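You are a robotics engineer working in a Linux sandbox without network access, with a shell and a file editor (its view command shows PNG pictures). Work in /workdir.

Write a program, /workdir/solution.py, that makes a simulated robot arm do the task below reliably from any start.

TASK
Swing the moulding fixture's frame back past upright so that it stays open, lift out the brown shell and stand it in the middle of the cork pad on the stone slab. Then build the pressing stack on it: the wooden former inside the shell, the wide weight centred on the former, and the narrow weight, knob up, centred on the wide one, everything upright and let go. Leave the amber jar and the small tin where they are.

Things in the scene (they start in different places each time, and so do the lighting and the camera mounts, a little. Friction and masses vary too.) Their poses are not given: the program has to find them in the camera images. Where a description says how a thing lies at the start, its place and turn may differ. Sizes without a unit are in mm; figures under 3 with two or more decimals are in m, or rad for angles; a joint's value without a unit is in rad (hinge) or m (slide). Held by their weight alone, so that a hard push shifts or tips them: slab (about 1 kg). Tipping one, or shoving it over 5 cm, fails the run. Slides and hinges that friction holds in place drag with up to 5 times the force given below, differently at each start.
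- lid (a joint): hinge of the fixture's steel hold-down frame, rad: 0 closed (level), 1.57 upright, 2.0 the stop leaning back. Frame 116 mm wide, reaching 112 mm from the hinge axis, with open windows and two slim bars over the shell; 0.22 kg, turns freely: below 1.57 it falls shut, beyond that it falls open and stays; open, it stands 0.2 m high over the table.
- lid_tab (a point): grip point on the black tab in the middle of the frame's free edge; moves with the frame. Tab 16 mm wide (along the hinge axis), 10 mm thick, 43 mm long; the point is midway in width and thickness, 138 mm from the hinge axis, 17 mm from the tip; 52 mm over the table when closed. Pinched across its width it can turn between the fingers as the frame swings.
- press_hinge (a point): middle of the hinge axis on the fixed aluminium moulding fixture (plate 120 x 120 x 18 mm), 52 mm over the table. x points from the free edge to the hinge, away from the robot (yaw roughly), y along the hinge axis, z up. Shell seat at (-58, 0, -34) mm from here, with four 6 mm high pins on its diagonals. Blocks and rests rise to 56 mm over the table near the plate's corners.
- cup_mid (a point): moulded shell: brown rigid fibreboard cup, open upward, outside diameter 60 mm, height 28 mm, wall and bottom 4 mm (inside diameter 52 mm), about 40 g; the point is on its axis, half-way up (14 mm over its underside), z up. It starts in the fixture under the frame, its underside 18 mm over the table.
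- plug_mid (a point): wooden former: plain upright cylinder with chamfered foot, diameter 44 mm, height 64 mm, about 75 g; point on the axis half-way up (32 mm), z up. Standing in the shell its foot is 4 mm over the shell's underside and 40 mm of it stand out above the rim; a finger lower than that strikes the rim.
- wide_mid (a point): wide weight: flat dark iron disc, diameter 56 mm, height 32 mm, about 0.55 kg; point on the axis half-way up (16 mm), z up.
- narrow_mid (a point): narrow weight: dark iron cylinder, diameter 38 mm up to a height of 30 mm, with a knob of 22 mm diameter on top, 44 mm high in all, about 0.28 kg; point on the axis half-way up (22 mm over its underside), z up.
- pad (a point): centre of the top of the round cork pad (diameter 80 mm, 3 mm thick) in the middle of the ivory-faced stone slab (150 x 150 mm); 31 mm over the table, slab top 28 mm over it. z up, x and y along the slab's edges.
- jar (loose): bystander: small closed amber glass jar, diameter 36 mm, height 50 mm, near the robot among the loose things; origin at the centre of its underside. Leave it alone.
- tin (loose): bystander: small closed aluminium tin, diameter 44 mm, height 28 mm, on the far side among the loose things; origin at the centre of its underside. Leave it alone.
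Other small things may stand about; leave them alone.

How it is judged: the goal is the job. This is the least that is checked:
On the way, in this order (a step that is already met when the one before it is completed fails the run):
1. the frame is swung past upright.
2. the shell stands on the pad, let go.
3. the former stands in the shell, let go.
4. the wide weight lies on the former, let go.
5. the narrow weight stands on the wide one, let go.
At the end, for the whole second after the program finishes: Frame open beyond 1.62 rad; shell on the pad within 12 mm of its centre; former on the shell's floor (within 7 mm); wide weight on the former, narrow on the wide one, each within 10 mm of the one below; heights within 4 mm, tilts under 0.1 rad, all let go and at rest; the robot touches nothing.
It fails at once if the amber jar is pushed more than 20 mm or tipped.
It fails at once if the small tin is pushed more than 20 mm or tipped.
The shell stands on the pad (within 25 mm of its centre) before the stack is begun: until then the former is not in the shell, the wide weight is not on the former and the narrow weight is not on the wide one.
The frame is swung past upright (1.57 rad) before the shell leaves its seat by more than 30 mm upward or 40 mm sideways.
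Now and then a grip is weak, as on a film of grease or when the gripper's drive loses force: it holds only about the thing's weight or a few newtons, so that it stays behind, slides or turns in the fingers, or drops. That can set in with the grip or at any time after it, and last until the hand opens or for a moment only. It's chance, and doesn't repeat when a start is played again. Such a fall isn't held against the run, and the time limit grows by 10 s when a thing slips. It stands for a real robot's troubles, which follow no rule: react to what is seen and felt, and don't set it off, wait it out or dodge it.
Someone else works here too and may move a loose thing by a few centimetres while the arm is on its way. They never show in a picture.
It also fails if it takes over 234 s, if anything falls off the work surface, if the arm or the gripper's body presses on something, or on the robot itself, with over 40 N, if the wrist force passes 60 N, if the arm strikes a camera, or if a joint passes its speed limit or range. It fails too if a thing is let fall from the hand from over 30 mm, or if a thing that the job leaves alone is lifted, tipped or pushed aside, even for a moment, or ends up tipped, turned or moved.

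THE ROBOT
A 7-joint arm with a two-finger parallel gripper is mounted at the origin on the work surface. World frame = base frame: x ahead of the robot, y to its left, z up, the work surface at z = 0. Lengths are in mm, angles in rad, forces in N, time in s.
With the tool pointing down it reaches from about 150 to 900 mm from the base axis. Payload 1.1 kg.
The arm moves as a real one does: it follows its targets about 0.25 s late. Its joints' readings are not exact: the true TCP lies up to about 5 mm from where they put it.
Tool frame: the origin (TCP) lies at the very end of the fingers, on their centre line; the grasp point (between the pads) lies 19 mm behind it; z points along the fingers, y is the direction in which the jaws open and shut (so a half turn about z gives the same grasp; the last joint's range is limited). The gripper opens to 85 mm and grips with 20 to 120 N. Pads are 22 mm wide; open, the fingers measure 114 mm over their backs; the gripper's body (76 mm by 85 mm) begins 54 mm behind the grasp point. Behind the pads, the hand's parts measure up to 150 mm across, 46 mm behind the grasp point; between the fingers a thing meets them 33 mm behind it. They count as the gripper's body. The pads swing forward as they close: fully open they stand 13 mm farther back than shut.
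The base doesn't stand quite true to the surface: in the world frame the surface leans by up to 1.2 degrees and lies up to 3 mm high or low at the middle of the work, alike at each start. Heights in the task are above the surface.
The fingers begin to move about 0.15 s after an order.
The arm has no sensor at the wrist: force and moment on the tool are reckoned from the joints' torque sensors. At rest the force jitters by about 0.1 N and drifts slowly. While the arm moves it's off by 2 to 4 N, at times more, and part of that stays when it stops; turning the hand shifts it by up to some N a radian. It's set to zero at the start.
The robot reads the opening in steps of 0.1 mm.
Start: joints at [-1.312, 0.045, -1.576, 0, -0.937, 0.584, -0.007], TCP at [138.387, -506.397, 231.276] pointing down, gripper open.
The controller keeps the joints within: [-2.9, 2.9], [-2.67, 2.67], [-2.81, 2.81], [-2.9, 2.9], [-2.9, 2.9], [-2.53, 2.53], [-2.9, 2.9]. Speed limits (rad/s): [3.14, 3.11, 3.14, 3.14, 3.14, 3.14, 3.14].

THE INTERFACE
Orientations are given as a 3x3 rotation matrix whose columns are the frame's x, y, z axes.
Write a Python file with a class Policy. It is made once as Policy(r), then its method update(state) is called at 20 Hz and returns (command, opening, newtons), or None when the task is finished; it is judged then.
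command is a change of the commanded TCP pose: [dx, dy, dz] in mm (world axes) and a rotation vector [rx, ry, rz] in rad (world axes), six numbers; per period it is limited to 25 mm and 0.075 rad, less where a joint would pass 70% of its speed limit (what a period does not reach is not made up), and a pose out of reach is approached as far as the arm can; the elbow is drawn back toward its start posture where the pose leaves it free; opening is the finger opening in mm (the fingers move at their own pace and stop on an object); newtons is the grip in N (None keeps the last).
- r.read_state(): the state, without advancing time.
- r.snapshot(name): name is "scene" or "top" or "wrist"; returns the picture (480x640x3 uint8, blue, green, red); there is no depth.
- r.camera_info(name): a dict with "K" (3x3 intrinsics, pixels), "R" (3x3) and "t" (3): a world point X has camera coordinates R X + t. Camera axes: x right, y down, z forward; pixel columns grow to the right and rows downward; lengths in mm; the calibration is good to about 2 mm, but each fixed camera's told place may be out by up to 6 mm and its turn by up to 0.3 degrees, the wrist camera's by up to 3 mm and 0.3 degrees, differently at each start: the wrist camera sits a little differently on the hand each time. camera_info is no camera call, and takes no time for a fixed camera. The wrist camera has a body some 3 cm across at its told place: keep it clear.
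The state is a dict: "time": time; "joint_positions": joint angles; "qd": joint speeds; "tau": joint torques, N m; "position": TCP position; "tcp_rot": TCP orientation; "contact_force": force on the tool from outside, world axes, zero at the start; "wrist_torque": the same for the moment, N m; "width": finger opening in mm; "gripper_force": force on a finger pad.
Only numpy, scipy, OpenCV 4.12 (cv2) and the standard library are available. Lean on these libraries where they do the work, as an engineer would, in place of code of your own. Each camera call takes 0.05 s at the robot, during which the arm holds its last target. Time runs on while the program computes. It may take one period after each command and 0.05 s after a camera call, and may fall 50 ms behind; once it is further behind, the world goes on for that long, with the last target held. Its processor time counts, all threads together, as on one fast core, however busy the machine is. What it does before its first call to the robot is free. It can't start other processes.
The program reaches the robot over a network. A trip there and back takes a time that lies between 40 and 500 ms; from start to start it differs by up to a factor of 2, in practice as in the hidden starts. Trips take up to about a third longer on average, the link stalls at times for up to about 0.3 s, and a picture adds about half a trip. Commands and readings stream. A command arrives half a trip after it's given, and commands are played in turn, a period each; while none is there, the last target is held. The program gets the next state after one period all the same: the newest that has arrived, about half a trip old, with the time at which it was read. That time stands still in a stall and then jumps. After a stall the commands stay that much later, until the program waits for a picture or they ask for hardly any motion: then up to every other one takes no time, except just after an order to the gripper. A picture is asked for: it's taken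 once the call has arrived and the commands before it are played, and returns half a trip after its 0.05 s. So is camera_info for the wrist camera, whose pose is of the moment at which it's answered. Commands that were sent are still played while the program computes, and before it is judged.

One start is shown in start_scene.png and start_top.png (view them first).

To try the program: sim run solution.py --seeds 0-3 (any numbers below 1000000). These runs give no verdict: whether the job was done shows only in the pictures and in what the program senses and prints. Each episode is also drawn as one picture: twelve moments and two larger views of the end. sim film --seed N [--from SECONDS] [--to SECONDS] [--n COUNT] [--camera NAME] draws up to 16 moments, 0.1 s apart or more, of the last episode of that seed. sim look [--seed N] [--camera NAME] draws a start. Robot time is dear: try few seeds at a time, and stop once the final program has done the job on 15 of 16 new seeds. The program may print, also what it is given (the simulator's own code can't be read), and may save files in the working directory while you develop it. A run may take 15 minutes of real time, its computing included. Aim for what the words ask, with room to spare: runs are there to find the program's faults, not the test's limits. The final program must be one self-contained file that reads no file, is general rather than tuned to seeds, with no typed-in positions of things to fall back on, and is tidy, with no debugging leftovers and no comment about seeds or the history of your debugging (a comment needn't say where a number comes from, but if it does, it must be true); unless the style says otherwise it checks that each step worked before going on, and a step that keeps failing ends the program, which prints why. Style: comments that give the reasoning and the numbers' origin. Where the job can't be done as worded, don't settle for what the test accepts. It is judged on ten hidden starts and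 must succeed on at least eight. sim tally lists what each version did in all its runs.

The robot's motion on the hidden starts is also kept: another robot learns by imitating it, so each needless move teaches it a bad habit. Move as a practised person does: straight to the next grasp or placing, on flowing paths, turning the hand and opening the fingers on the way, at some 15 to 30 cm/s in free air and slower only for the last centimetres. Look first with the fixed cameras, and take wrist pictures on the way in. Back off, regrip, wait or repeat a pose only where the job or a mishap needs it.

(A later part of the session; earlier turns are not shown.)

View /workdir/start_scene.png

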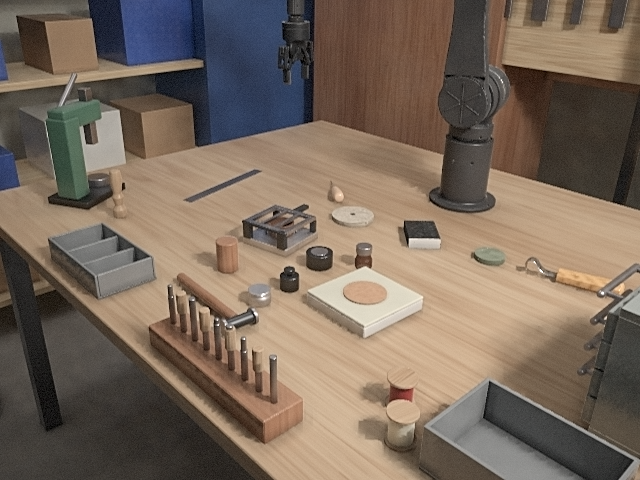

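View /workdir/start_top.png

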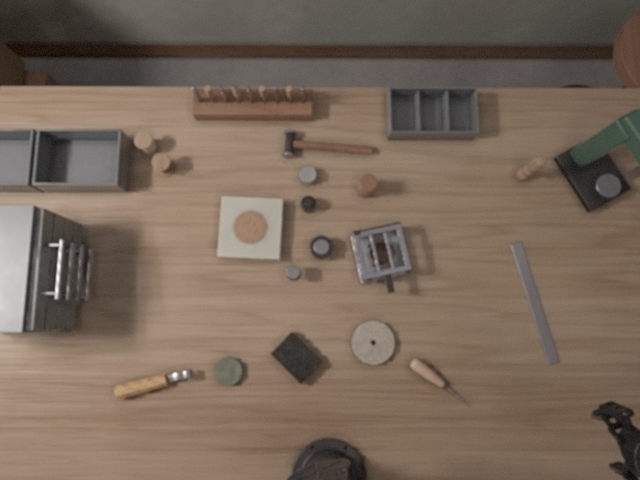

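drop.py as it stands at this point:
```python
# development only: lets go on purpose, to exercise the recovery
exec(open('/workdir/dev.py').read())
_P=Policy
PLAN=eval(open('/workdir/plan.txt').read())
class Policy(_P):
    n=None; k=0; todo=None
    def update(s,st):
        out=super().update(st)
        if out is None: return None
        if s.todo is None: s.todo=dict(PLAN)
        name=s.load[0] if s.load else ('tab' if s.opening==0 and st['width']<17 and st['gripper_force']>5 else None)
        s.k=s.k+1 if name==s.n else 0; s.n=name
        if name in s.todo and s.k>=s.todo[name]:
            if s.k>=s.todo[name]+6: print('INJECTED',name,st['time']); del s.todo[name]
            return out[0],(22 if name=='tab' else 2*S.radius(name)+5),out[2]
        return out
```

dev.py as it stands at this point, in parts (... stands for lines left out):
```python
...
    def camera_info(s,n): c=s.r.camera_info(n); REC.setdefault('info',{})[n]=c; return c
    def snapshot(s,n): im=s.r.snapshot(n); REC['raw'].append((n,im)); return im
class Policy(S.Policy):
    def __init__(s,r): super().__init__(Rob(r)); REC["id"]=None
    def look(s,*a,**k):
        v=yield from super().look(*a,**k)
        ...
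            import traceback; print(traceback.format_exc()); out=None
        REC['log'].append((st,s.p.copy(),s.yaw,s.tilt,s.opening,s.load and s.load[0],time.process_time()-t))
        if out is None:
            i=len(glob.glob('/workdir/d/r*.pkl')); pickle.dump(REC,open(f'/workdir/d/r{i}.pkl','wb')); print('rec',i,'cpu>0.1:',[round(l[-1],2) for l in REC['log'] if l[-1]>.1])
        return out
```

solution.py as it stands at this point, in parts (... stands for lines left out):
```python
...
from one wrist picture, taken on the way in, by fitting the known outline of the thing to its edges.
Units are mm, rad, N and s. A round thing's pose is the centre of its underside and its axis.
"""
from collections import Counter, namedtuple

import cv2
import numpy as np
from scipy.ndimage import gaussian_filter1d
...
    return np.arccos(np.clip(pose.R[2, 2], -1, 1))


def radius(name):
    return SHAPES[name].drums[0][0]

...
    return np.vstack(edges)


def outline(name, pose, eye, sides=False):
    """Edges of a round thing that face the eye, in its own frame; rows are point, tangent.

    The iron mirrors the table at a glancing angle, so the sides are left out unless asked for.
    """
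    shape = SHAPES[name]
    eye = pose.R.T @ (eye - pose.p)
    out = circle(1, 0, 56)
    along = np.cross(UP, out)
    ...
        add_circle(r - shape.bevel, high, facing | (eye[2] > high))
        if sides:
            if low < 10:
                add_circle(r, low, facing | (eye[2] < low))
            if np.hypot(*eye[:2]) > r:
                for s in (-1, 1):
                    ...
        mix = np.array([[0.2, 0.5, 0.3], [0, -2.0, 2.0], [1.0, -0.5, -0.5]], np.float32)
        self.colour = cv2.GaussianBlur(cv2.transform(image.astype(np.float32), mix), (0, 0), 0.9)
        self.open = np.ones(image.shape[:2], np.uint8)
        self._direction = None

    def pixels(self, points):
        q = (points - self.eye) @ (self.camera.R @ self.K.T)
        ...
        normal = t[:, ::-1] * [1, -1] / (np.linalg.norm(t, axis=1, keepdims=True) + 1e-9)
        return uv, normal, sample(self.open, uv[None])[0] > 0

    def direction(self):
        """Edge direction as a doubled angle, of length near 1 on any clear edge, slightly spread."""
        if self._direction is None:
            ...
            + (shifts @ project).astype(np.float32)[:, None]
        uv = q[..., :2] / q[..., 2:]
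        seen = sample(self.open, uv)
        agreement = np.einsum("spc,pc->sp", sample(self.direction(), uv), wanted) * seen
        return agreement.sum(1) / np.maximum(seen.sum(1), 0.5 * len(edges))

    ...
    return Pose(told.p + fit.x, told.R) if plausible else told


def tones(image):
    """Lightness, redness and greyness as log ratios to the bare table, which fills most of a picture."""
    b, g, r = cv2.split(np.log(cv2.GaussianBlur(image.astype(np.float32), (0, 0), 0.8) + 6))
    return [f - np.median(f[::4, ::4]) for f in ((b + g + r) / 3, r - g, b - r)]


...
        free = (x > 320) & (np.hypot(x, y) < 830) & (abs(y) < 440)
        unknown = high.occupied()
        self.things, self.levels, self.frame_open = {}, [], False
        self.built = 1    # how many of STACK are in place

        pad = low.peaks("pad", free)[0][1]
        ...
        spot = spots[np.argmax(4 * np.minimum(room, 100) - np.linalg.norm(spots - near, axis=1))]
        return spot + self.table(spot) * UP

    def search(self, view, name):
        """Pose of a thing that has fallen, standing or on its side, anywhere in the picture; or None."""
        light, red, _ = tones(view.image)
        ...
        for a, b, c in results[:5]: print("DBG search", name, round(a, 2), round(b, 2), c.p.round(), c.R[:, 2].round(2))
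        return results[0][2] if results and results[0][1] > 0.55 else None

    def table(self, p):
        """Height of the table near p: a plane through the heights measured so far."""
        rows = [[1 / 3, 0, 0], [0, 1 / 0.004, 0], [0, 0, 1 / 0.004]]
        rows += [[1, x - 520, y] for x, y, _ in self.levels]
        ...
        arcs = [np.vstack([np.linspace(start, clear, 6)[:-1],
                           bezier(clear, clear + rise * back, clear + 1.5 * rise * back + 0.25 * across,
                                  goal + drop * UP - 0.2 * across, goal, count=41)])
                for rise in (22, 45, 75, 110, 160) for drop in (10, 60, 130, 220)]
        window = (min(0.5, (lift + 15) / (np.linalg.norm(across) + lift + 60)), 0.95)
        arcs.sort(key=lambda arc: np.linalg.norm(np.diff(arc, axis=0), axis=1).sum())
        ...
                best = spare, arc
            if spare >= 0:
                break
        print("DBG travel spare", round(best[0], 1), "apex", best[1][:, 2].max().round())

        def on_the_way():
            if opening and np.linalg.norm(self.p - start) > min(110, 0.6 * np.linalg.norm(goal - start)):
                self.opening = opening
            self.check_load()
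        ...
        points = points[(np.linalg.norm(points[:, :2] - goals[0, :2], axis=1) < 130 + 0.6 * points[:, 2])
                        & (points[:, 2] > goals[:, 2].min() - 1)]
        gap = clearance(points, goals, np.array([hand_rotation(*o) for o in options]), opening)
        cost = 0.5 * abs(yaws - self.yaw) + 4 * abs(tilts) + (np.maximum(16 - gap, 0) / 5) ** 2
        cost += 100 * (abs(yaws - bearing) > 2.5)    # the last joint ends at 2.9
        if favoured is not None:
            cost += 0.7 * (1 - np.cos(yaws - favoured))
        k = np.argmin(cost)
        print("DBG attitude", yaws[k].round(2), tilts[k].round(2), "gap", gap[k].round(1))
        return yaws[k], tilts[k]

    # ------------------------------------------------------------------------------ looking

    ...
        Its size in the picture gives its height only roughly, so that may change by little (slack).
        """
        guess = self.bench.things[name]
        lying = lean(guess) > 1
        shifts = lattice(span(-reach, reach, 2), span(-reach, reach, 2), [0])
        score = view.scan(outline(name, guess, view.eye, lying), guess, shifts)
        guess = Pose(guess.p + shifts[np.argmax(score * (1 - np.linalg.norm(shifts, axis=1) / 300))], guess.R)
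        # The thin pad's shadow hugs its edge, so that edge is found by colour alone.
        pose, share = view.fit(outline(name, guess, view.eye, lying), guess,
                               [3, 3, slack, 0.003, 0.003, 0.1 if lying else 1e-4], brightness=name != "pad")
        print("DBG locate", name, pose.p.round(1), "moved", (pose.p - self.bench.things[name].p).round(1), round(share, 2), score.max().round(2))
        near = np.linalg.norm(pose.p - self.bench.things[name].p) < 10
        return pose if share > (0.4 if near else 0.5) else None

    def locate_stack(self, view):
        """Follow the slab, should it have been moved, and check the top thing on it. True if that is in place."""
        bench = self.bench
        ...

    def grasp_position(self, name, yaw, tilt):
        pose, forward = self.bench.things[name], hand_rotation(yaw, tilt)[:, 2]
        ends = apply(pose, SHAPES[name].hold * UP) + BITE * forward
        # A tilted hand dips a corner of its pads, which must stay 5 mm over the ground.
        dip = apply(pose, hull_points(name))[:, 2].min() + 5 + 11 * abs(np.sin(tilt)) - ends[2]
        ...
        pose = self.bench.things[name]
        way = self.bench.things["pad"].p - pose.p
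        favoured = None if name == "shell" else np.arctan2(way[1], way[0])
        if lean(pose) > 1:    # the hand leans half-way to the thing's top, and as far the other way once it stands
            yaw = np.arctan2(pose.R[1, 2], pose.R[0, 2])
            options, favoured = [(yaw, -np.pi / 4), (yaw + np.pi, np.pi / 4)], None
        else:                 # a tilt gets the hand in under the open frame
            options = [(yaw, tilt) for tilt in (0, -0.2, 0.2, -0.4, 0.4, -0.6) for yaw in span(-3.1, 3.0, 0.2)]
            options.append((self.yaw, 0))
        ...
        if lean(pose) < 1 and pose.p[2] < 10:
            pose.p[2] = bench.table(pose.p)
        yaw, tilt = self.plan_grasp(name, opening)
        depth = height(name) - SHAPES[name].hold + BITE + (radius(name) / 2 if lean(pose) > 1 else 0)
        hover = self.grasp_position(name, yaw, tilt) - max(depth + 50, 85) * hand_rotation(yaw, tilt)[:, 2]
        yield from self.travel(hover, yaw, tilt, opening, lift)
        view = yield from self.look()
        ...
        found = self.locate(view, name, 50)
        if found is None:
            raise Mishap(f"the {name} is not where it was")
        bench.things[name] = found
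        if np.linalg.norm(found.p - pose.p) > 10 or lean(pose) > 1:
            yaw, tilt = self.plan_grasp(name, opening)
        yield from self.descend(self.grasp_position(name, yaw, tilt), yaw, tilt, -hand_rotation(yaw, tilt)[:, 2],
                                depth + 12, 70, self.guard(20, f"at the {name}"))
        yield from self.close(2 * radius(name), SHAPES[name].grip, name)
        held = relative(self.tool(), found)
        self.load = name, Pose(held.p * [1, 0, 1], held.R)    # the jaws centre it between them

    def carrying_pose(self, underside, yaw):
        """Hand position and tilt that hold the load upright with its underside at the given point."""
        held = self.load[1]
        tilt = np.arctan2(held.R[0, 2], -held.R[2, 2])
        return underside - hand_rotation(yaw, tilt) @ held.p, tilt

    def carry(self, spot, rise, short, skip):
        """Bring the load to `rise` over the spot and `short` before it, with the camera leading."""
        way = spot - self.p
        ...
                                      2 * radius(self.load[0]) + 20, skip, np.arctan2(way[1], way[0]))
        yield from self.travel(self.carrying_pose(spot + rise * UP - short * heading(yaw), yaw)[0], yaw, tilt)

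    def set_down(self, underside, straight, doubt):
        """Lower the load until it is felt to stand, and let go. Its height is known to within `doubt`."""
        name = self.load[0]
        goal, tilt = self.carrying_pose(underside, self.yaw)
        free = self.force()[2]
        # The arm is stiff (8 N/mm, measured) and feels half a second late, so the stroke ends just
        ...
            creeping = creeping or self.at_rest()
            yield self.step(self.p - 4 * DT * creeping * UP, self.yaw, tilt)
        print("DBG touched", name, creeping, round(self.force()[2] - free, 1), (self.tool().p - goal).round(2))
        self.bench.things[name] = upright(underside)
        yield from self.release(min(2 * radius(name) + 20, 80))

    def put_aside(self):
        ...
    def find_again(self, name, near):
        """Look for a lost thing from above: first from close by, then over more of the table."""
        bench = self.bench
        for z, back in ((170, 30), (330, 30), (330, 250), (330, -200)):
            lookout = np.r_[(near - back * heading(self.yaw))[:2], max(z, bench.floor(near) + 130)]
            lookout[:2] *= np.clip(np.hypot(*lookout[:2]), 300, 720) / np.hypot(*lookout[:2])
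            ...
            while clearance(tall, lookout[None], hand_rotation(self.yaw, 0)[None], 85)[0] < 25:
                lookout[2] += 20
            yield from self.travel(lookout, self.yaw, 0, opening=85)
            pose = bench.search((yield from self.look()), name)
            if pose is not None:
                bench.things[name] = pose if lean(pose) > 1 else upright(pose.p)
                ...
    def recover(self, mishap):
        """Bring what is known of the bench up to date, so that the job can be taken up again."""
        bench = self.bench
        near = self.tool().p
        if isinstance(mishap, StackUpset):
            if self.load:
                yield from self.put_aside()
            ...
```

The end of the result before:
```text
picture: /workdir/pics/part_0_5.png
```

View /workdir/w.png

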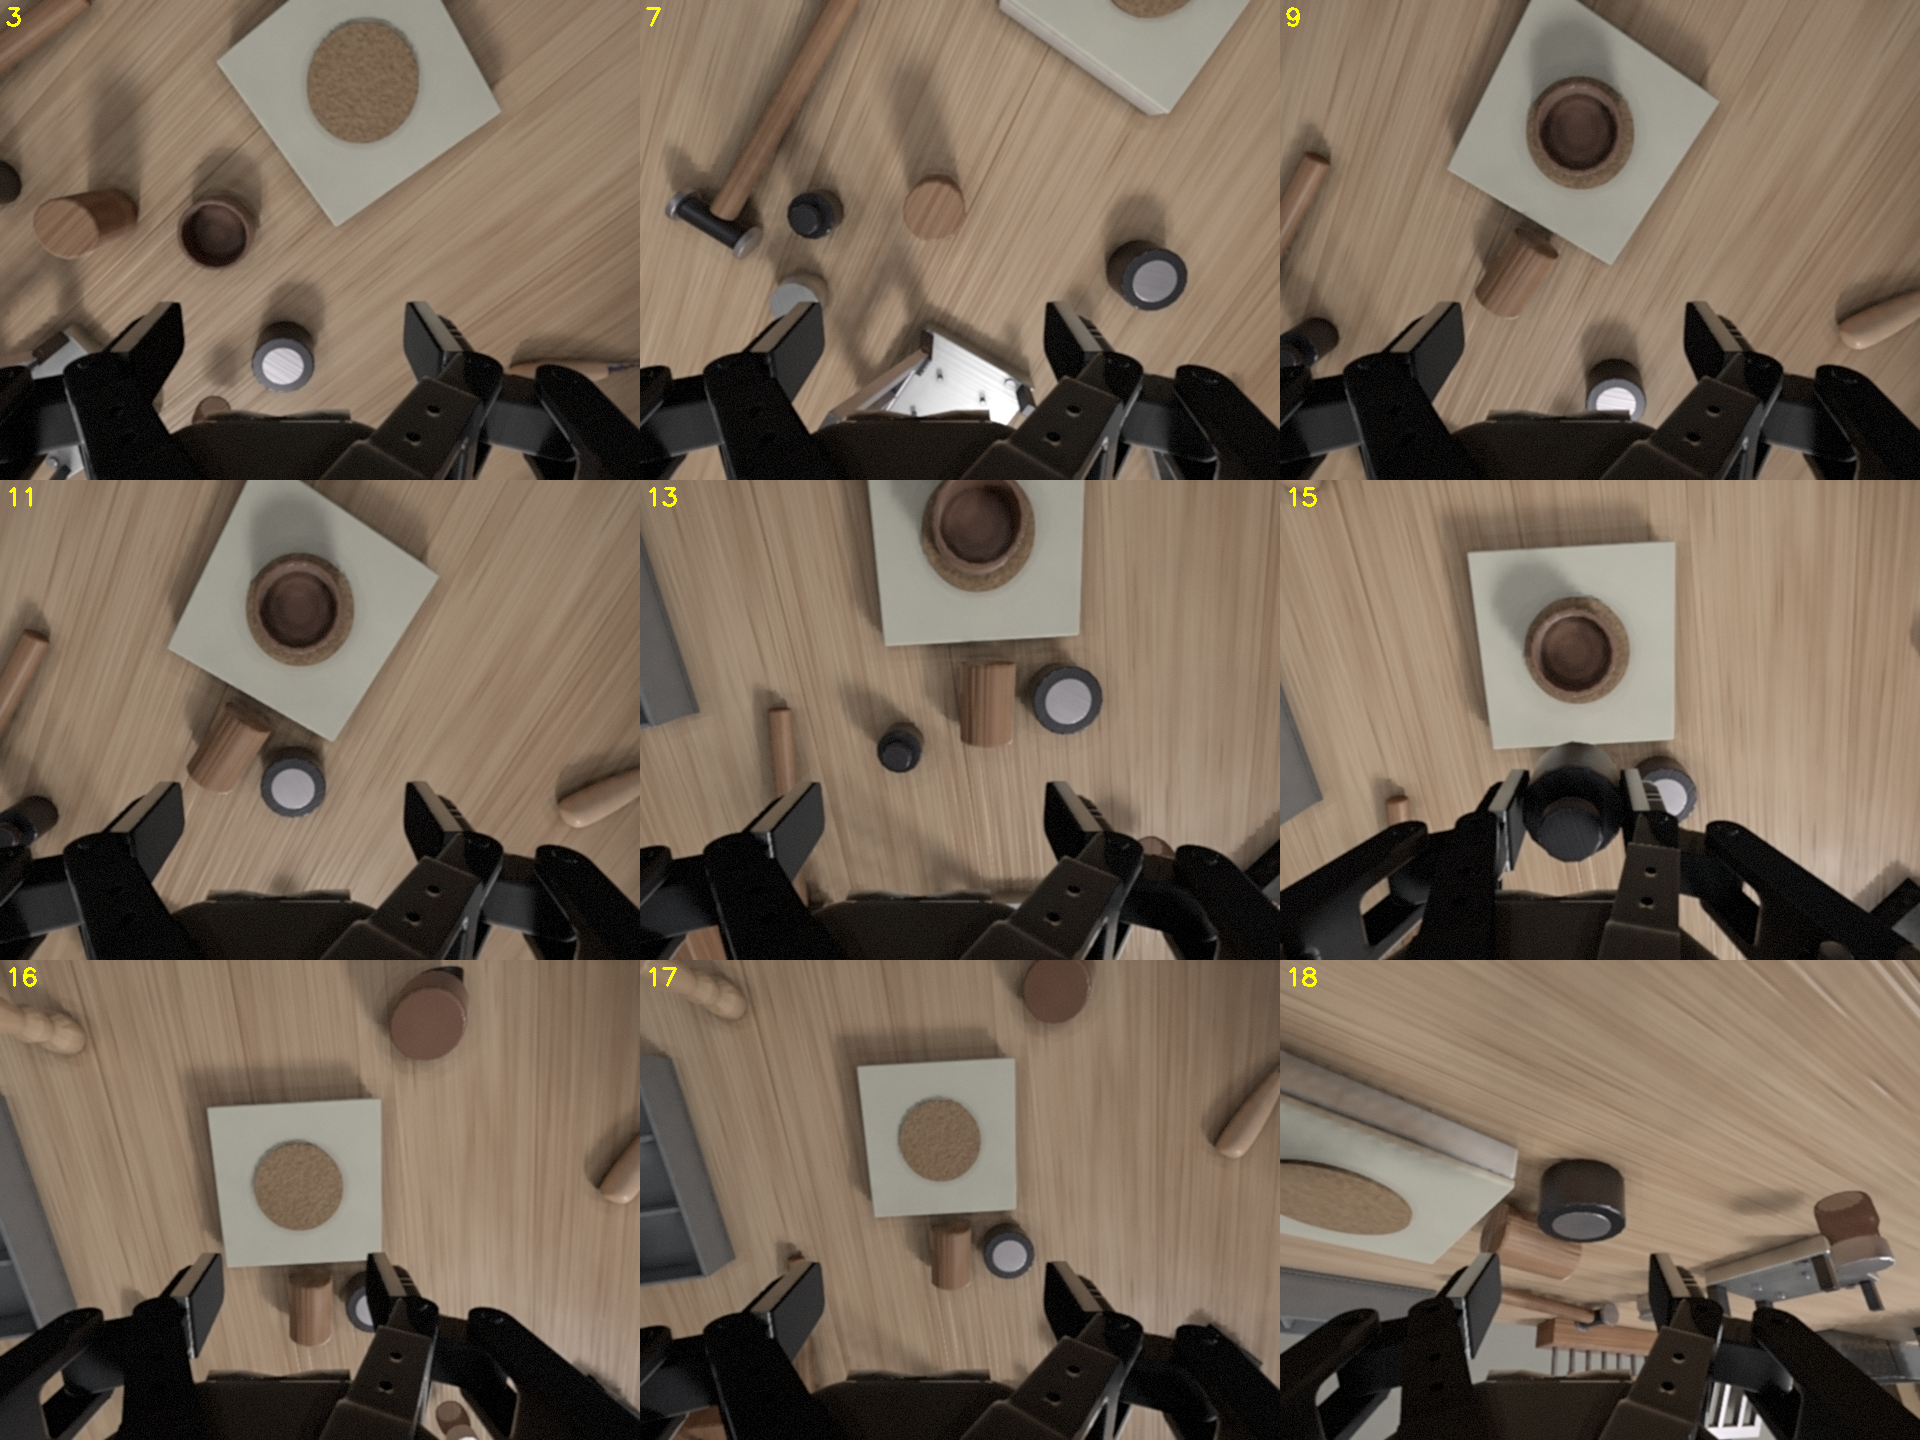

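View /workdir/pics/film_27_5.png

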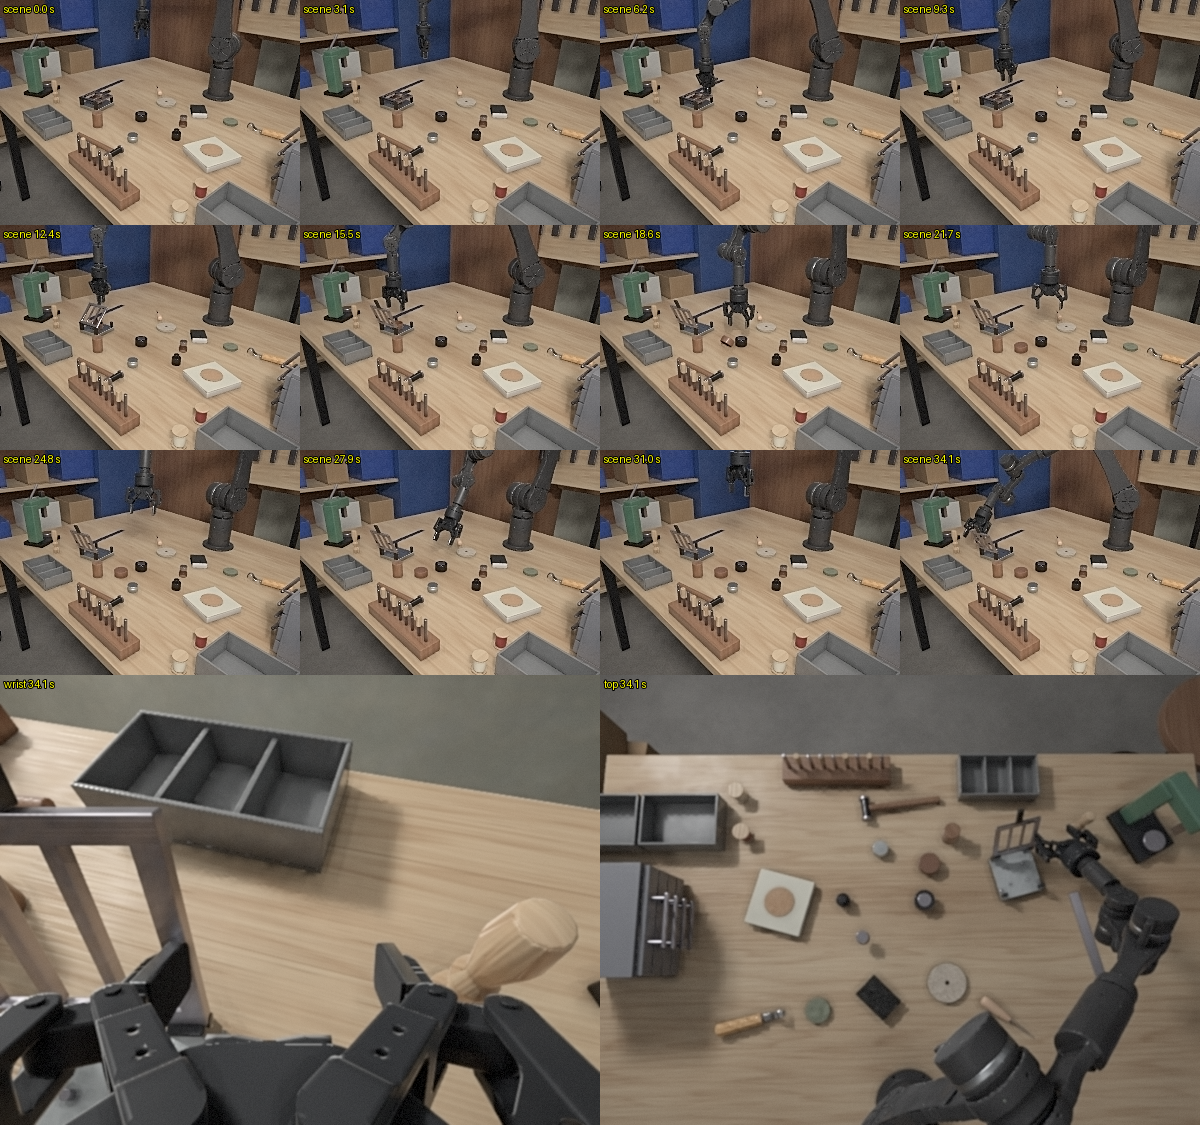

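```bash
cd /workdir; cat > ev2.py <<'E'
from solution import *
import pickle
np.set_printoptions(precision=2,suppress=True,linewidth=200)
out={}
for r in (6,7,8,9):
    R=pickle.load(open(f'd/r{r}.pkl','rb'))
    for i,P in enumerate(R['pics'][:-1]):
        v=View(R['raw'][P['k']][1],P['K'],Pose(*P['cam'])); T=np.dstack(tones(v.image[:400])); nx=R['pics'][i+1]
        for n in STACK:
            if P['load'] and P['load'][0]==n or i==0: continue
            q=Pose(*P['things'][n])
            if np.linalg.norm((q.p-P['tool'][0])[:2])>50: continue
            z=[]
            for rr in (8,radius(n)-5):
                uv=v.pixels(apply(q,circle(rr,height(n) if n!='narrow' or rr==8 else 30,24))); z.append(np.median(sample(T,uv[None])[0],0))
            out.setdefault((n,P['load'] and P['load'][0]),[]).append(np.r_[z[0],z[1]])
for k,v in out.items(): print(k); print(np.array(v))
R=pickle.load(open('d/r10.pkl','rb')); I=[]
for i,(u,w) in((13,(347,225)),(9,(236,270)),(16,(310,348)),(16,(428,58))):
    I.append(cv2.resize(R['raw'][R['pics'][i]['k']][1][w-55:w+55,u-55:u+55],None,fx=4.5,fy=4.5,interpolation=cv2.INTER_CUBIC))
cv2.imwrite('w.png',(255*(np.hstack(I)/255)**.7).astype('u1'))
E
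python3 ev2.py
```

View /workdir/w.png

```text
('shell', None)
[[-0.65  0.07 -0.02 -0.54  0.09 -0.05]
 [-0.76  0.1  -0.05 -0.74  0.11 -0.06]
 [-0.65  0.1  -0.07 -0.66  0.12 -0.11]
 [-0.69  0.11 -0.08 -0.87  0.16 -0.16]
 [-0.93  0.13 -0.09 -0.87  0.14 -0.12]]
('pad', 'shell')
[[-0.26  0.04 -0.06 -0.26  0.03 -0.03]
 [-0.23  0.08 -0.11 -0.12  0.06 -0.06]
 [-0.25  0.06 -0.06 -0.17  0.06 -0.04]
 [-0.14  0.05 -0.06 -0.13  0.05 -0.07]]
('former', None)
[[-0.17  0.07 -0.06 -0.15  0.07 -0.06]
 [-0.3   0.13 -0.13 -0.25  0.12 -0.12]
 [-0.32  0.08 -0.07 -0.37  0.08 -0.09]
 [-0.19  0.08 -0.08 -0.21  0.08 -0.09]
 [-0.27  0.1  -0.13 -0.26  0.1  -0.12]]
('pad', 'former')
[[-0.75  0.1  -0.07 -0.52  0.04 -0.05]
 [-0.84  0.11 -0.08 -0.33  0.06 -0.06]
 [-0.85  0.14 -0.13 -0.35  0.08 -0.08]
 [-0.85  0.14 -0.13 -0.5   0.07 -0.08]
 [-0.87  0.16 -0.16 -0.52  0.07 -0.09]]
('shell', 'former')
[[-0.82  0.1  -0.07 -0.66  0.08 -0.05]
 [-0.82  0.12 -0.09 -0.77  0.07 -0.01]
 [-0.63  0.12 -0.09 -0.58  0.12 -0.12]
 [-0.9   0.15 -0.13 -0.82  0.15 -0.13]
 [-0.92  0.16 -0.16 -0.71  0.15 -0.14]]
('wide', None)
[[-0.02 -0.13  0.35 -0.68 -0.15  0.31]
 [-0.17 -0.15  0.35 -0.65 -0.14  0.34]
 [ 0.03 -0.12  0.32 -0.68 -0.14  0.34]
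 [-0.13 -0.14  0.34 -0.96 -0.16  0.41]]
('pad', 'wide')
[[-0.52  0.11 -0.13 -0.34  0.06 -0.09]
 [-0.27  0.11 -0.1  -0.3   0.06 -0.05]
 [-0.35  0.1  -0.11 -0.39  0.08 -0.09]
 [-0.27  0.1  -0.13 -0.38  0.07 -0.09]]
('shell', 'wide')
[[-0.29  0.09 -0.12 -0.59  0.09 -0.12]
 [-0.29  0.11 -0.1  -0.62  0.07 -0.03]
 [-0.36  0.1  -0.11 -0.4   0.08 -0.09]
 [-0.28  0.1  -0.13 -0.64  0.1  -0.12]]
('former', 'wide')
[[-0.29  0.09 -0.11 -0.26  0.09 -0.11]
 [-0.35  0.12 -0.11 -0.31  0.1  -0.09]
 [-0.36  0.1  -0.11 -0.37  0.09 -0.1 ]
 [-0.31  0.1  -0.13 -0.32  0.1  -0.12]]
('narrow', None)
[[-0.63 -0.13  0.27 -0.62 -0.12  0.27]
 [-0.64 -0.02  0.04 -0.61 -0.01  0.02]
 [-0.87 -0.15  0.36 -0.95 -0.13  0.32]
 [-1.05 -0.16  0.39 -0.92 -0.14  0.37]]
('pad', 'narrow')
[[ 0.03 -0.13  0.35 -0.5  -0.13  0.31]
 [-0.11 -0.14  0.34 -0.34 -0.07  0.2 ]
 [-0.14 -0.11  0.32 -0.18 -0.11  0.32]
 [-0.32 -0.15  0.34 -0.34  0.01  0.03]]
('shell', 'narrow')
[[ 0.02 -0.13  0.35 -0.51 -0.15  0.34]
 [-0.08 -0.14  0.33 -0.42 -0.14  0.33]
 [-0.14 -0.11  0.32 -0.78 -0.14  0.36]
 [-0.33 -0.14  0.34 -0.62 -0.14  0.34]]
('former', 'narrow')
[[ 0.02 -0.13  0.35 -0.   -0.13  0.35]
 [-0.09 -0.14  0.34 -0.15 -0.15  0.34]
 [-0.14 -0.11  0.32 -0.11 -0.11  0.32]
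 [-0.35 -0.14  0.34 -0.32 -0.14  0.34]]
('wide', 'narrow')
[[ 0.02 -0.13  0.35 -0.58 -0.17  0.34]
 [-0.11 -0.14  0.34 -0.53 -0.15  0.35]
 [-0.12 -0.11  0.32 -0.83 -0.15  0.36]
 [-0.34 -0.14  0.34 -1.06 -0.17  0.41]]
('pad', None)
[[-0.85  0.13 -0.1  -0.35  0.07 -0.06]]
```

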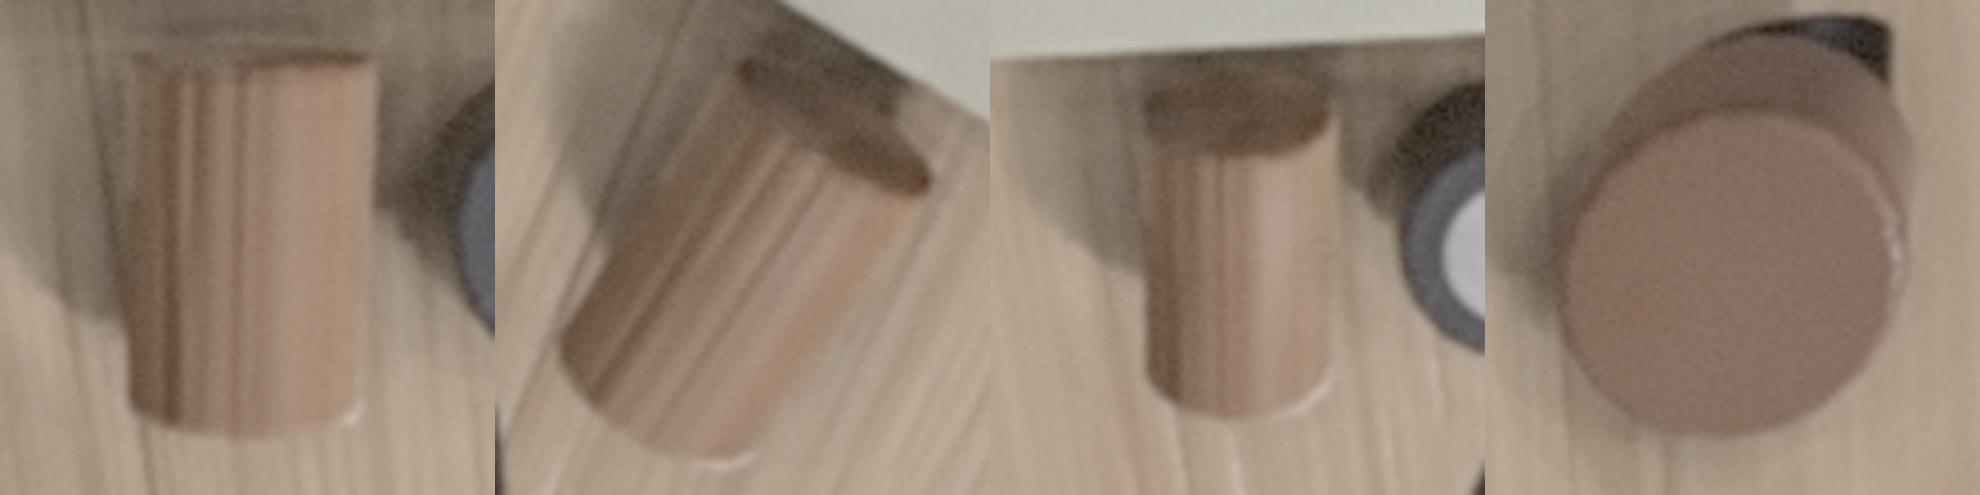

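```bash
cd /workdir; python3 - <<'E'
s=open('solution.py').read()
def rep(a,b):
    global s
    assert s.count(a)==1,(s.count(a),a)
    s=s.replace(a,b)
def between(a,b,new):
    global s
    i=s.index(a); j=s.index(b,i) if b else len(s)
    s=s[:i]+new+s[j:]
rep("from collections import Counter, namedtuple\n","from collections import Counter, namedtuple\nfrom functools import cached_property\n")
rep("        self._direction = None\n","")
between("    def direction(self):","    def scan(",'''    @cached_property
    def direction(self):
        """Edge direction as a doubled angle, of length near 1 on any clear edge, slightly spread."""
        gx, gy = (cv2.Sobel(self.colour, -1, *d, scale=1 / 8) for d in ((1, 0), (0, 1)))
        xx, yy, xy = (cv2.transform(g, np.ones((1, 3))) for g in (gx * gx, gy * gy, gx * gy))
        weight = 1 / (xx + yy + 16)
        return cv2.GaussianBlur(cv2.merge([(xx - yy) * weight, 2 * xy * weight]), (0, 0), 1.6)

    @cached_property
    def tones(self):
        return tones(self.image, slice(0, 300, 4))    # the rows above the fingers

    def resembles(self, name, pose, wary):
        """Whether the colours inside the outline suit the thing; edges alone confuse the round things.

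        The limits lie between the tones measured on the things in wrist pictures.
        """
        lying, inverted = 1 < lean(pose) < 2, lean(pose) >= 2
        r, low, high = SHAPES[name].drums[0]
        z = (low + high) / 2 if lying else low if inverted else high

        def tone(*shares):
            uv = self.pixels(apply(pose, np.vstack([circle(r * share, z, 20) for share in shares])))
            return [np.median(sample(f, uv[None])) for f in self.tones[:2]]

        light, red = tone(0.2, 0.45, 0.7)
        if name == "former":    # in shade it is as dark as the shell, so that test is kept for doubtful times
            return red > 0.03 and (light > -0.6 or not wary)
        if name == "shell":     # from above, the rim is lighter than the wall inside it
            hollow = tone(0.92)[0] - tone(0.74)[0] > 0.1
            return red > 0.03 and light < -0.2 and (lying or not wary or hollow != inverted)
        bright_centre = not lying and tone(0.3)[0] - tone(0.82)[0] > 0.25 and tone(0.3)[0] > -0.5
        if name == "wide" and not (lying or inverted):
            return red < 0.03 and (bright_centre or not wary)
        return name == "pad" or red < 0.04 and (light < -0.35 and not bright_centre or not wary)

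''')
rep("sample(self.direction(), uv)","sample(self.direction, uv)")
rep("def tones(image):","def tones(image, rows=slice(None, None, 4)):")
rep("np.median(f[::4, ::4]) for","np.median(f[rows, ::4]) for")
rep("add_circle(r, low, facing | (eye[2] < low))","add_circle(r - shape.bevel, low, facing | (eye[2] < low))")
rep('''def outline(name, pose, eye, sides=False):''','''def outline(name, pose, eye, sides=False):''')
rep('''    The iron mirrors the table at a glancing angle, so the sides are left out unless asked for.
    """
    shape = SHAPES[name]
''','''    Sides mirror the table at a glancing angle, so those of an upright thing are left out unless asked for.
    """
    shape, sides = SHAPES[name], sides or lean(pose) > 1
''')
rep("        self.built = 1 ","        self.upset = False    # something has gone wrong, so things may be anywhere\n        self.built = 1 ")
between("    def search(self, view","\n    def table(",'''    def vacant(self, centre, name):
        """Whether the thing could lie here: within reach, and not inside anything else."""
        if not (300 < centre[0] and np.hypot(*centre[:2]) < 820 and abs(centre[1]) < 470):
            return False
        loose = [other for other in STACK[self.built:] if other != name]
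        return (np.linalg.norm(self.clutter[:, :2] - centre[:2], axis=1) > 8).all() and all(
            np.linalg.norm((apply(self.things[other], height(other) / 2 * UP) - centre)[:2]) > radius(other) + 5
            for other in loose)

    def search(self, view, name, near):
        """Pose of a thing that has fallen, whichever way up, anywhere in the picture; or None."""
        light, red, _ = view.tones
        red = np.clip(red, 0, 0.12)
        tone = {"former": red, "shell": red - 0.15 * light}.get(name, np.clip(-light, 0, 1))
        size = radius(name) * view.K[0, 0] / view.eye[2]
        tone = cv2.GaussianBlur(tone * view.open, (0, 0), size / 2) * view.open
        middle = height(name) / 2
        standing = [np.eye(3)] + [turn(np.pi, 0, 0)] * (name in ("shell", "wide"))
        lying = [turn(0, 0, yaw) @ turn(0, np.pi / 2, 0) for yaw in span(0, 6.1, 0.2)]
        if name == "former":    # its ends look alike; falling foot first, it topples the way it was carried
            lying = [R for R in lying if R[:, 2] @ (self.slab.p - self.taken_from) > 0]
        floors = {0} | {round(self.floor(p)) for p in (apply(self.slab, [60, 60, 0]), apply(self.hinge, SEAT),
                                                       self.things[STACK[self.built - 1]].p)}
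        shifts = lattice(span(-20, 20, 2.5), span(-20, 20, 2.5), [0])

        def best_shift(xy, z, R):
            pose = Pose(np.r_[xy, z] - middle * R[:, 2], R)
            score = view.scan(outline(name, pose, view.eye), pose, shifts)
            return score.max(), Pose(pose.p + shifts[score.argmax()], R)

        results = []
        for _ in range(8):    # colour proposes places; outline and colour together must confirm one
            pixel = cv2.minMaxLoc(tone)[3]
            cv2.circle(tone, pixel, int(1.5 * size), 0, -1)
            for z in floors:
                centre = view.point_at(pixel, z + middle)
                ground = self.floor(centre)
                if abs(ground - z) > 6 or not self.vacant(centre, name):
                    continue
                options = sorted((best_shift(centre[:2], ground + radius(name), R) for R in lying), key=lambda o: -o[0])
                for score, pose in options[:3] + [best_shift(centre[:2], ground + middle, R) for R in standing]:
                    pose, share = view.fit(outline(name, pose, view.eye), pose, [3, 3, 1, 0.02, 0.02, swivel(pose)])
                    if share > 0.5 and view.resembles(name, pose, True):
                        results.append((share + score - np.linalg.norm((pose.p - near)[:2]) / 1500, pose))
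        results.sort(key=lambda result: -result[0])
        for a, c in results[:4]: print("DBG search", name, round(a, 2), c.p.round(), c.R[:, 2].round(2))
        return results[0][1] if results and results[0][0] > 0.75 else None
''')
rep('''def radius(name):''','''def swivel(pose):
    """Doubt about a thing's turn on the table; it only matters for one that lies on its side."""
    return 0.1 if 1 < lean(pose) < 2 else 1e-4


def radius(name):''')
between("        lying = lean(guess) > 1\n","    def locate_stack",'''        shifts = lattice(span(-reach, reach, 2), span(-reach, reach, 2), [0])
        score = view.scan(outline(name, guess, view.eye), guess, shifts)
        start = Pose(guess.p + shifts[np.argmax(score * (1 - np.linalg.norm(shifts, axis=1) / 300))], guess.R)
        # The thin pad's shadow hugs its edge, so that edge is found by colour alone.
        pose, share = view.fit(outline(name, start, view.eye), start, [3, 3, slack, 0.003, 0.003, swivel(start)],
                               brightness=name != "pad")
        print("DBG locate", name, pose.p.round(1), "moved", (pose.p - guess.p).round(1), round(share, 2), score.max().round(2), view.resembles(name, pose, True))
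        enough = 0.4 if np.linalg.norm(pose.p - guess.p) < 10 else 0.5
        return pose if share > enough and view.resembles(name, pose, self.bench.upset) else None

''')
rep('''        print("DBG travel spare", round(best[0], 1), "apex", best[1][:, 2].max().round())
''','''        print("DBG travel spare", round(best[0], 1), "apex", best[1][:, 2].max().round())
        if best[0] < 4 - margin:
            raise Failure("there is no clear way for the hand")
''')
rep("for rise in (22, 45, 75, 110, 160) for drop in (10, 60, 130, 220)]","for rise in (22, 45, 75, 110, 160, 240) for drop in (10, 60, 130, 220, 340)]")
rep('''        return yaws[k], tilts[k]
''','''        if gap[k] < -6:    # more than the obstacles' outlines are blurred
            raise Failure("there is no room for the hand")
        return yaws[k], tilts[k]
''')
rep("cost = 0.5 * abs(yaws - self.yaw) + 4 * abs(tilts) + (np.maximum(16 - gap, 0) / 5) ** 2","cost = 0.5 * abs(yaws - self.yaw) + 4 * abs(tilts) + (np.maximum(16 - gap, 0) / 5) ** 2\n        cost += 2 * (tilts < -0.7)                   # the camera would look from very low")
rep('''        ends = apply(pose, SHAPES[name].hold * UP) + BITE * forward''','''        hold = height(name) - SHAPES[name].hold if lean(pose) > 2 else SHAPES[name].hold
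        ends = apply(pose, hold * UP) + BITE * forward''')
rep('''        if lean(pose) > 1:    # the hand leans half-way to the thing's top, and as far the other way once it stands
''','''        # A fallen thing is given a quarter turn at a time, with the hand leaning 45 degrees each way.
        if lean(pose) > 2:
            options, favoured = [(yaw, np.pi / 4) for yaw in span(-3.1, 3.0, 0.2)], None
        elif lean(pose) > 1:
''')
rep("        else:                 # a tilt","        else:    # a tilt")
rep('''        depth = height(name) - SHAPES[name].hold + BITE + (radius(name) / 2 if lean(pose) > 1 else 0)
''','''        depth = height(name) - SHAPES[name].hold + BITE if lean(pose) < 1 else 45
''')
rep('''        held = relative(self.tool(), found)
''','''        held, bench.taken_from = relative(self.tool(), found), found.p
''')
rep("self.upset = False ","self.taken_from = None\n        self.upset = False ")
between("    def carrying_pose(","    def carry(",'''    def carrying_pose(self, spot, yaw):
        """Hand position and tilt that stand the load on the spot, or lay it there if it is upside down."""
        name, held = self.load
        tilt = np.arctan2(held.R[0, 2], -held.R[2, 2])
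        if abs(tilt) > 2:
            tilt -= np.sign(tilt) * np.pi / 2
        hull = apply(held, np.vstack([circle(radius(name), z, 20) for z in (0, height(name))]))
        hull = hull @ hand_rotation(yaw, tilt).T
        return spot - np.r_[hull[:, :2].mean(0), hull[:, 2].min()], tilt

''')
rep("def set_down(self, underside, straight, doubt):","def set_down(self, spot, straight, doubt):")
rep("goal, tilt = self.carrying_pose(underside, self.yaw)","goal, tilt = self.carrying_pose(spot, self.yaw)")
rep("        self.bench.things[name] = upright(underside)\n","        pose = compose(Pose(goal, self.R), self.load[1])\n        self.bench.things[name] = pose if lean(pose) > 1 else upright(spot)\n")
rep("((170, 30), (330, 30), (330, 250), (330, -200))","((170, 65), (300, 65), (300, -150), (300, 250))")
rep("pose = bench.search((yield from self.look()), name)","pose = bench.search((yield from self.look()), name, near)")
rep('''        near = self.tool().p
        if isinstance''','''        near, bench.upset = self.tool().p, True
        if isinstance''')
rep('''        bench.things[name] = found
''','''        bench.things[name] = found
''')
rep("self.taken_from = None\n","self.taken_from = np.zeros(3)\n")
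open('solution.py','w').write(s)
d=open('dev.py').read()
d=d.replace('REC["id"]=None','import random; s.fn="/workdir/d/r%d.pkl"%(int(time.time()*1000)%100000+100000); print("rec",s.fn)')
d=d.replace("        return v\n","        pickle.dump(REC,open(s.fn,'wb')) if s.bench.upset else 0\n        return v\n")
d=d.replace("i=len(glob.glob('/workdir/d/r*.pkl')); pickle.dump(REC,open(f'/workdir/d/r{i}.pkl','wb')); print('rec',i,","pickle.dump(REC,open(s.fn,'wb')); print(")
open('dev.py','w').write(d)
E
sim run drop.py --seeds 5-6 | grep -v -E "DBG (look|travel|mount|closed)"
```

```text
seed 5: ran (119.61 s, 5.0 s of it while the program computed)
  peaks (forces smoothed over 0.04 s; joint_speed as a share of its limit): {'wrist_N': 18.45, 'joint_speed': 0.56}
  printed:
    rec /workdir/d/r117938.pkl
    DBG frame [ 654.4 -291.2   51.3] [ 6.3 -5.7 -0.7] 0.82
    INJECTED tab 7.1
    7.6 s: the tab slipped out of the fingers
    DBG frame [ 654.  -291.3   51.4] [-0.4 -0.1  0.1] 0.96
    DBG attitude 0.24 0.0 gap 16.3
    DBG locate shell [ 597.7 -303.6   17.1] moved [-0.2  1.1  0.3] 0.84 0.7 True
    DBG attitude 0.84 0.0 gap inf
    INJECTED shell 18.3333
    18.9 s: the shell slipped out of the fingers
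    DBG search shell 0.99 [640. -66.  25.] [-0.03  0.01 -1.  ]
    DBG attitude -1.72 0.79 gap 14.6
    DBG locate shell [637.9 -58.7  25.2] moved [-2.4  7.5 -0.2] 0.49 0.45 True
    DBG attitude -1.72 0.79 gap 9.4
    DBG attitude -2.31 -0.78 gap 10.3
    DBG touched shell True 3.5 [0.2  0.18 2.87]
    DBG attitude -2.28 0.79 gap 2.4
    DBG locate shell [634.3 -54.2  28.9] moved [ 3.4  6.4 -0.1] 0.48 0.49 True
    DBG attitude -2.31 0.79 gap -1.3
    DBG attitude -2.31 -0.79 gap 8.7
    DBG touched shell False 9.0 [0.09 0.39 3.76]
    DBG attitude -2.12 0.0 gap 15.4
    DBG locate shell [655.  -33.5  -0.3] moved [5.  6.5 0.3] 0.68 0.68 True
    DBG attitude -1.92 0.0 gap inf
    DBG load shell [ 0.7 -0.1 -0.2] 0.57
    DBG slipped? [ 0.5 -0.  -0.7] [0.038 0.002 0.001] 0.71
    DBG stack shift [-4.  8.  0.] 1.43
    DBG locate pad [524.7 342.1  30.7] moved [0.6 0.8 0.2] 1.0 0.72 True
    DBG touched shell False 12.8 [0.16 0.26 0.91]
    DBG attitude -2.51 0.0 gap 32.7
    DBG locate former [ 710.4 -124.2   -0.6] moved [2.2 8.6 0. ] 0.8 0.58 True
    DBG attitude -1.92 -0.0 gap inf
    INJECTED former 54.5583
    55.3 s: the former slipped out of the fingers
    DBG search former 1.14 [671.  -0.   0.] [0.   0.03 1.  ]
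    DBG attitude -2.12 0.0 gap 20.0
    DBG locate former [672.3   0.9  -0.4] moved [1.7 1.1 0.1] 0.88 0.55 True
    DBG attitude -1.92 0.0 gap inf
    DBG load former [ 1.5  0.2 -0.1] 0.68
    DBG stack shift [0. 2. 0.] 1.79
    DBG locate shell [525.2 343.8  30.9] moved [0.5 1.7 0.2] 0.78 0.57 True
    DBG touched former False 11.4 [ 0.17 -0.1   0.66]
    DBG attitude -1.92 0.0 gap 104.4
    DBG locate wide [528.  -47.9  -0.4] moved [1.8 2.9 0.1] 0.86 0.68 True
    DBG attitude -1.92 0.0 gap inf
    INJECTED wide 71.8417
    72.3 s: the wide slipped out of the fingers
    DBG search wide 1.63 [507. 131.  -0.] [ 0.01 -0.    1.  ]
    DBG search wide 1.6 [507. 131.  -0.] [ 0.01 -0.    1.  ]
    DBG attitude -2.12 0.0 gap 13.5
    DBG locate wide [508.7 128.8  -0.3] moved [ 2.2 -2.   0.1] 0.86 0.72 True
    DBG attitude -1.92 0.0 gap inf
    DBG load wide [-0.1 -0.   0.1] 0.82
    DBG stack shift [0. 2. 0.] 2.13
    DBG locate former [525.  344.3  35. ] moved [-0.   1.4  0.2] 0.61 0.56 False
    81.1 s: the former is not in place
    DBG attitude -1.53 -0.0 gap 37.1
    DBG touched wide True 3.7 [-0.14  0.05 -0.96]
    DBG search former 1.53 [525. 344.  35.] [ 0. -0.  1.]
    DBG search former 1.49 [525. 344.  35.] [0. 0. 1.]
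    DBG search former 1.46 [525. 344.  35.] [0. 0. 1.]
    DBG search former 1.41 [525. 344.  35.] [ 0. -0.  1.]
    DBG attitude -2.12 0.0 gap 36.5
    DBG locate wide [681.5 249.8  -0.5] moved [ 1.5 -0.2 -0.1] 0.84 0.71 True
    DBG attitude -1.72 -0.0 gap inf
    DBG load wide [ 0.2 -0.1  0.3] 0.79
    DBG stack shift [0. 0. 0.] 2.25
    DBG locate former [524.6 343.8  35.3] moved [-0.  -0.4  0.1] 0.55 0.57 True
    DBG touched wide True 5.5 [ 0.2   0.14 -0.05]
    DBG attitude -1.72 0.0 gap 31.8
    DBG locate narrow [530.  172.4  -0.3] moved [ 3.9 11.2  0.1] 0.71 0.56 True
    DBG attitude -1.72 0.0 gap 43.3
    DBG attitude -1.72 0.0 gap inf
    INJECTED narrow 102.2583
    103.5 s: the narrow slipped out of the fingers
    DBG search narrow 1.15 [537. 288.  27.] [ 0.   -0.04  1.  ]
    DBG attitude -1.72 -0.4 gap 14.2
    DBG locate narrow [540.4 282.6  27.5] moved [ 3.6 -5.   0.1] 0.66 0.4 True
    DBG attitude -1.72 -0.4 gap inf
    DBG load narrow [0.9 0.1 0. ] 0.64
    DBG stack shift [0. 0. 0.] 2.28
    DBG locate wide [525.4 344.1  99.4] moved [0.8 0.1 0.1] 0.79 0.7 True
    DBG touched narrow False 5.7 [-0.21  0.44  0.83]
    DBG stack shift [2. 2. 0.] 1.87
    DBG locate narrow [526.5 346.9 131.3] moved [ 1.5  2.9 -0. ] 0.74 0.53 True
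    cpu>0.1: [0.32, 0.13, 0.14, 0.4, 0.11, 0.15, 0.2, 0.12, 0.11, 0.11, 0.52, 0.17, 0.16, 0.64, 0.15, 0.16, 0.2, 1.02, 0.29, 0.16, 0.22, 0.25]
seed 6: ran (153.63 s, 6.12 s of it while the program computed)
  peaks (forces smoothed over 0.04 s; joint_speed as a share of its limit): {'wrist_N': 27.36, 'joint_speed': 0.67}
  printed:
    rec /workdir/d/r117937.pkl
    DBG frame [582.9 132.6  51.8] [ 7.1  2.  -0.2] 0.96
    INJECTED tab 8.2167
    8.8 s: the tab slipped out of the fingers
    DBG frame [581.8 132.2  51.8] [-1.1 -0.4  0. ] 0.97
    DBG attitude -0.12 0.0 gap 16.1
    DBG locate shell [524.4 140.1  17.5] moved [-0.2  0.8  0.3] 0.68 0.72 True
    DBG attitude -0.74 0.0 gap inf
    INJECTED shell 19.9667
    20.6 s: the shell slipped out of the fingers
    DBG search shell 1.27 [548. -84.   2.] [-0.02 -0.02  1.  ]
    DBG attitude -0.35 0.0 gap 15.3
    DBG locate shell [546.5 -84.8   0. ] moved [-1.5 -0.5  0.2] 0.6 0.6 True
    DBG attitude -0.74 0.0 gap inf
    28.1 s: the shell slipped out of the fingers
    DBG search shell 1.35 [545. -82.  -0.] [-0.01 -0.    1.  ]
    DBG attitude -0.35 0.0 gap 18.8
    DBG locate shell [544.2 -83.8   0.1] moved [-0.7 -1.4  0.2] 0.63 0.65 True
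    DBG attitude -0.74 0.0 gap inf
    DBG load shell [-0.2 -0.3 -0.3] 0.63
    DBG stack shift [-4. -4.  0.] 1.35
    DBG locate pad [ 556.8 -253.1   31.1] moved [-4.7 -2.8  0.2] 1.0 0.67 True
    DBG touched shell True 4.1 [ 0.43 -0.4  -0.14]
    DBG attitude -1.13 0.0 gap 24.1
    DBG locate former [622.8 -30.9  -0.1] moved [-4.7  1.5 -0. ] 0.71 0.43 True
    DBG attitude -1.13 0.0 gap inf
    INJECTED former 44.025
    45.2 s: the former slipped out of the fingers
    DBG search former 0.93 [642. -93.  27.] [-0.8  -0.6  -0.05]
    DBG search former 0.82 [642. -93.  24.] [-0.8  -0.6  -0.02]
    DBG search former 0.73 [642. -93.  27.] [-0.79 -0.61 -0.05]
    DBG search former 0.73 [642. -93.  27.] [-0.79 -0.61 -0.05]
    DBG attitude 0.64 0.79 gap 5.0
    DBG locate former [636.7 -98.6  26.8] moved [-5.5 -5.5 -0.4] 0.66 0.42 True
    DBG attitude 0.64 0.79 gap 4.2
    DBG attitude 0.44 -0.85 gap 31.4
    DBG touched former True 3.5 [-0.82  0.25 -1.07]
    DBG attitude -1.13 0.0 gap 63.2
    DBG locate former [605.5 -81.3  -0. ] moved [-4.5 -1.3  0.1] 0.55 0.42 True
    DBG attitude -1.13 -0.01 gap inf
    DBG load former [ 0.1 -0.9  0.3] 0.81
    DBG stack shift [0. 0. 0.] 1.75
    DBG locate shell [ 556.7 -253.2   31.2] moved [-0.1 -0.1  0.1] 0.75 0.49 True
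    DBG touched former True 3.6 [-0.48 -0.1   0.79]
    DBG attitude -1.13 0.0 gap 44.2
    DBG locate wide [427.9 -53.3  -0.1] moved [-3.7 -1.   0. ] 0.83 0.7 True
    DBG attitude -1.13 -0.02 gap inf
    73.3 s: the wide slipped out of the fingers
    DBG search wide 1.57 [428. -55.  -0.] [-0.01  0.01  1.  ]
    DBG attitude -1.13 0.0 gap 45.4
    DBG locate wide [423.9 -53.6  -0. ] moved [-3.9  1.7  0. ] 0.85 0.75 True
    DBG attitude -1.13 -0.02 gap inf
    INJECTED wide 86.2917
    87.3 s: the wide slipped out of the fingers
    DBG search wide 1.36 [522. -89.  31.] [ 0.01 -0.01 -1.  ]
    DBG attitude -1.13 0.79 gap 39.6
    DBG locate wide [517.5 -84.7  30.5] moved [-4.6  4.5 -0.4] 0.81 0.7 True
    DBG attitude -1.13 0.79 gap 36.5
    DBG attitude 0.25 -0.82 gap 34.2
    DBG touched wide True 3.9 [-1.1   0.22  0.57]
    DBG attitude 0.25 0.79 gap 22.7
    DBG locate wide [532.1 -70.2  27.5] moved [-3.5 -4.1 -0.4] 0.79 0.63 True
    DBG attitude 0.2 0.79 gap 19.7
    DBG attitude 1.62 -0.8 gap 20.6
    DBG touched wide True 3.7 [-0.18  0.52 -1.55]
    DBG attitude -0.54 0.0 gap 40.1
    DBG locate wide [520.1 -71.3  -0.3] moved [ 0.1 -1.3 -0.2] 0.86 0.74 True
    DBG attitude -0.54 -0.02 gap inf
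    DBG load wide [-0.7 -1.  -0.1] 0.9
    DBG stack shift [-2.  2.  0.] 1.92
    DBG locate former [ 555.  -251.2   35.2] moved [-1.8  1.9  0.1] 0.64 0.55 True
    DBG touched wide True 4.2 [ 0.27  0.47 -1.3 ]
    DBG attitude -1.72 0.0 gap 19.0
    DBG locate narrow [703.4  18.1  -0. ] moved [ 1.8 -1.6  0.1] 0.74 0.55 True
    DBG attitude -1.72 -0.02 gap inf
    INJECTED narrow 127.725
    128.3 s: the narrow slipped out of the fingers
    DBG search narrow 1.13 [623. -72.  14.] [-0.59  0.8  -0.  ]
    DBG search narrow 1.08 [623. -72.  14.] [-0.59  0.81  0.  ]
    DBG search narrow 0.73 [591. -70.  18.] [1.   0.06 0.01]
    DBG search narrow 0.69 [557.  85.  19.] [ 1.   -0.06  0.  ]
    DBG attitude -0.94 0.79 gap -5.0
    DBG locate narrow [619.5 -70.3  13.7] moved [-4.   1.4 -0.5] 0.75 0.46 True
    DBG attitude -0.93 0.79 gap -5.5
    DBG attitude -2.51 -0.8 gap 20.6
    DBG touched narrow True 4.5 [-0.04  0.96  0.24]
    DBG attitude -2.51 0.0 gap 56.6
    DBG locate narrow [611.1 -57.6   0. ] moved [1.1 2.4 0.1] 0.71 0.57 True
    DBG attitude -2.51 -0.02 gap inf
    DBG load narrow [ 0.7 -0.7  0.3] 0.72
    DBG stack shift [2. 0. 0.] 2.46
    DBG locate wide [ 557.3 -251.9   99. ] moved [ 1.5  0.3 -0.2] 0.96 0.74 True
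    DBG touched narrow True 3.7 [ 0.22  0.96 -0.53]
    DBG stack shift [2. 0. 0.] 2.08
    DBG locate narrow [ 558.1 -251.6  131.1] moved [1.5 0.4 0. ] 0.55 0.45 True
    cpu>0.1: [0.29, 0.15, 0.12, 0.52, 0.47, 0.53, 0.14, 0.12, 0.13, 0.11, 0.47, 0.16, 0.56, 0.13, 0.56, 0.15, 0.18, 0.17, 0.2, 0.15, 0.61, 0.18, 0.22, 0.26, 0.24]
seed 5 drawn, picture: /workdir/pics/film_29_5.png
seed 6 drawn, picture: /workdir/pics/film_29_6.png
2 run
```

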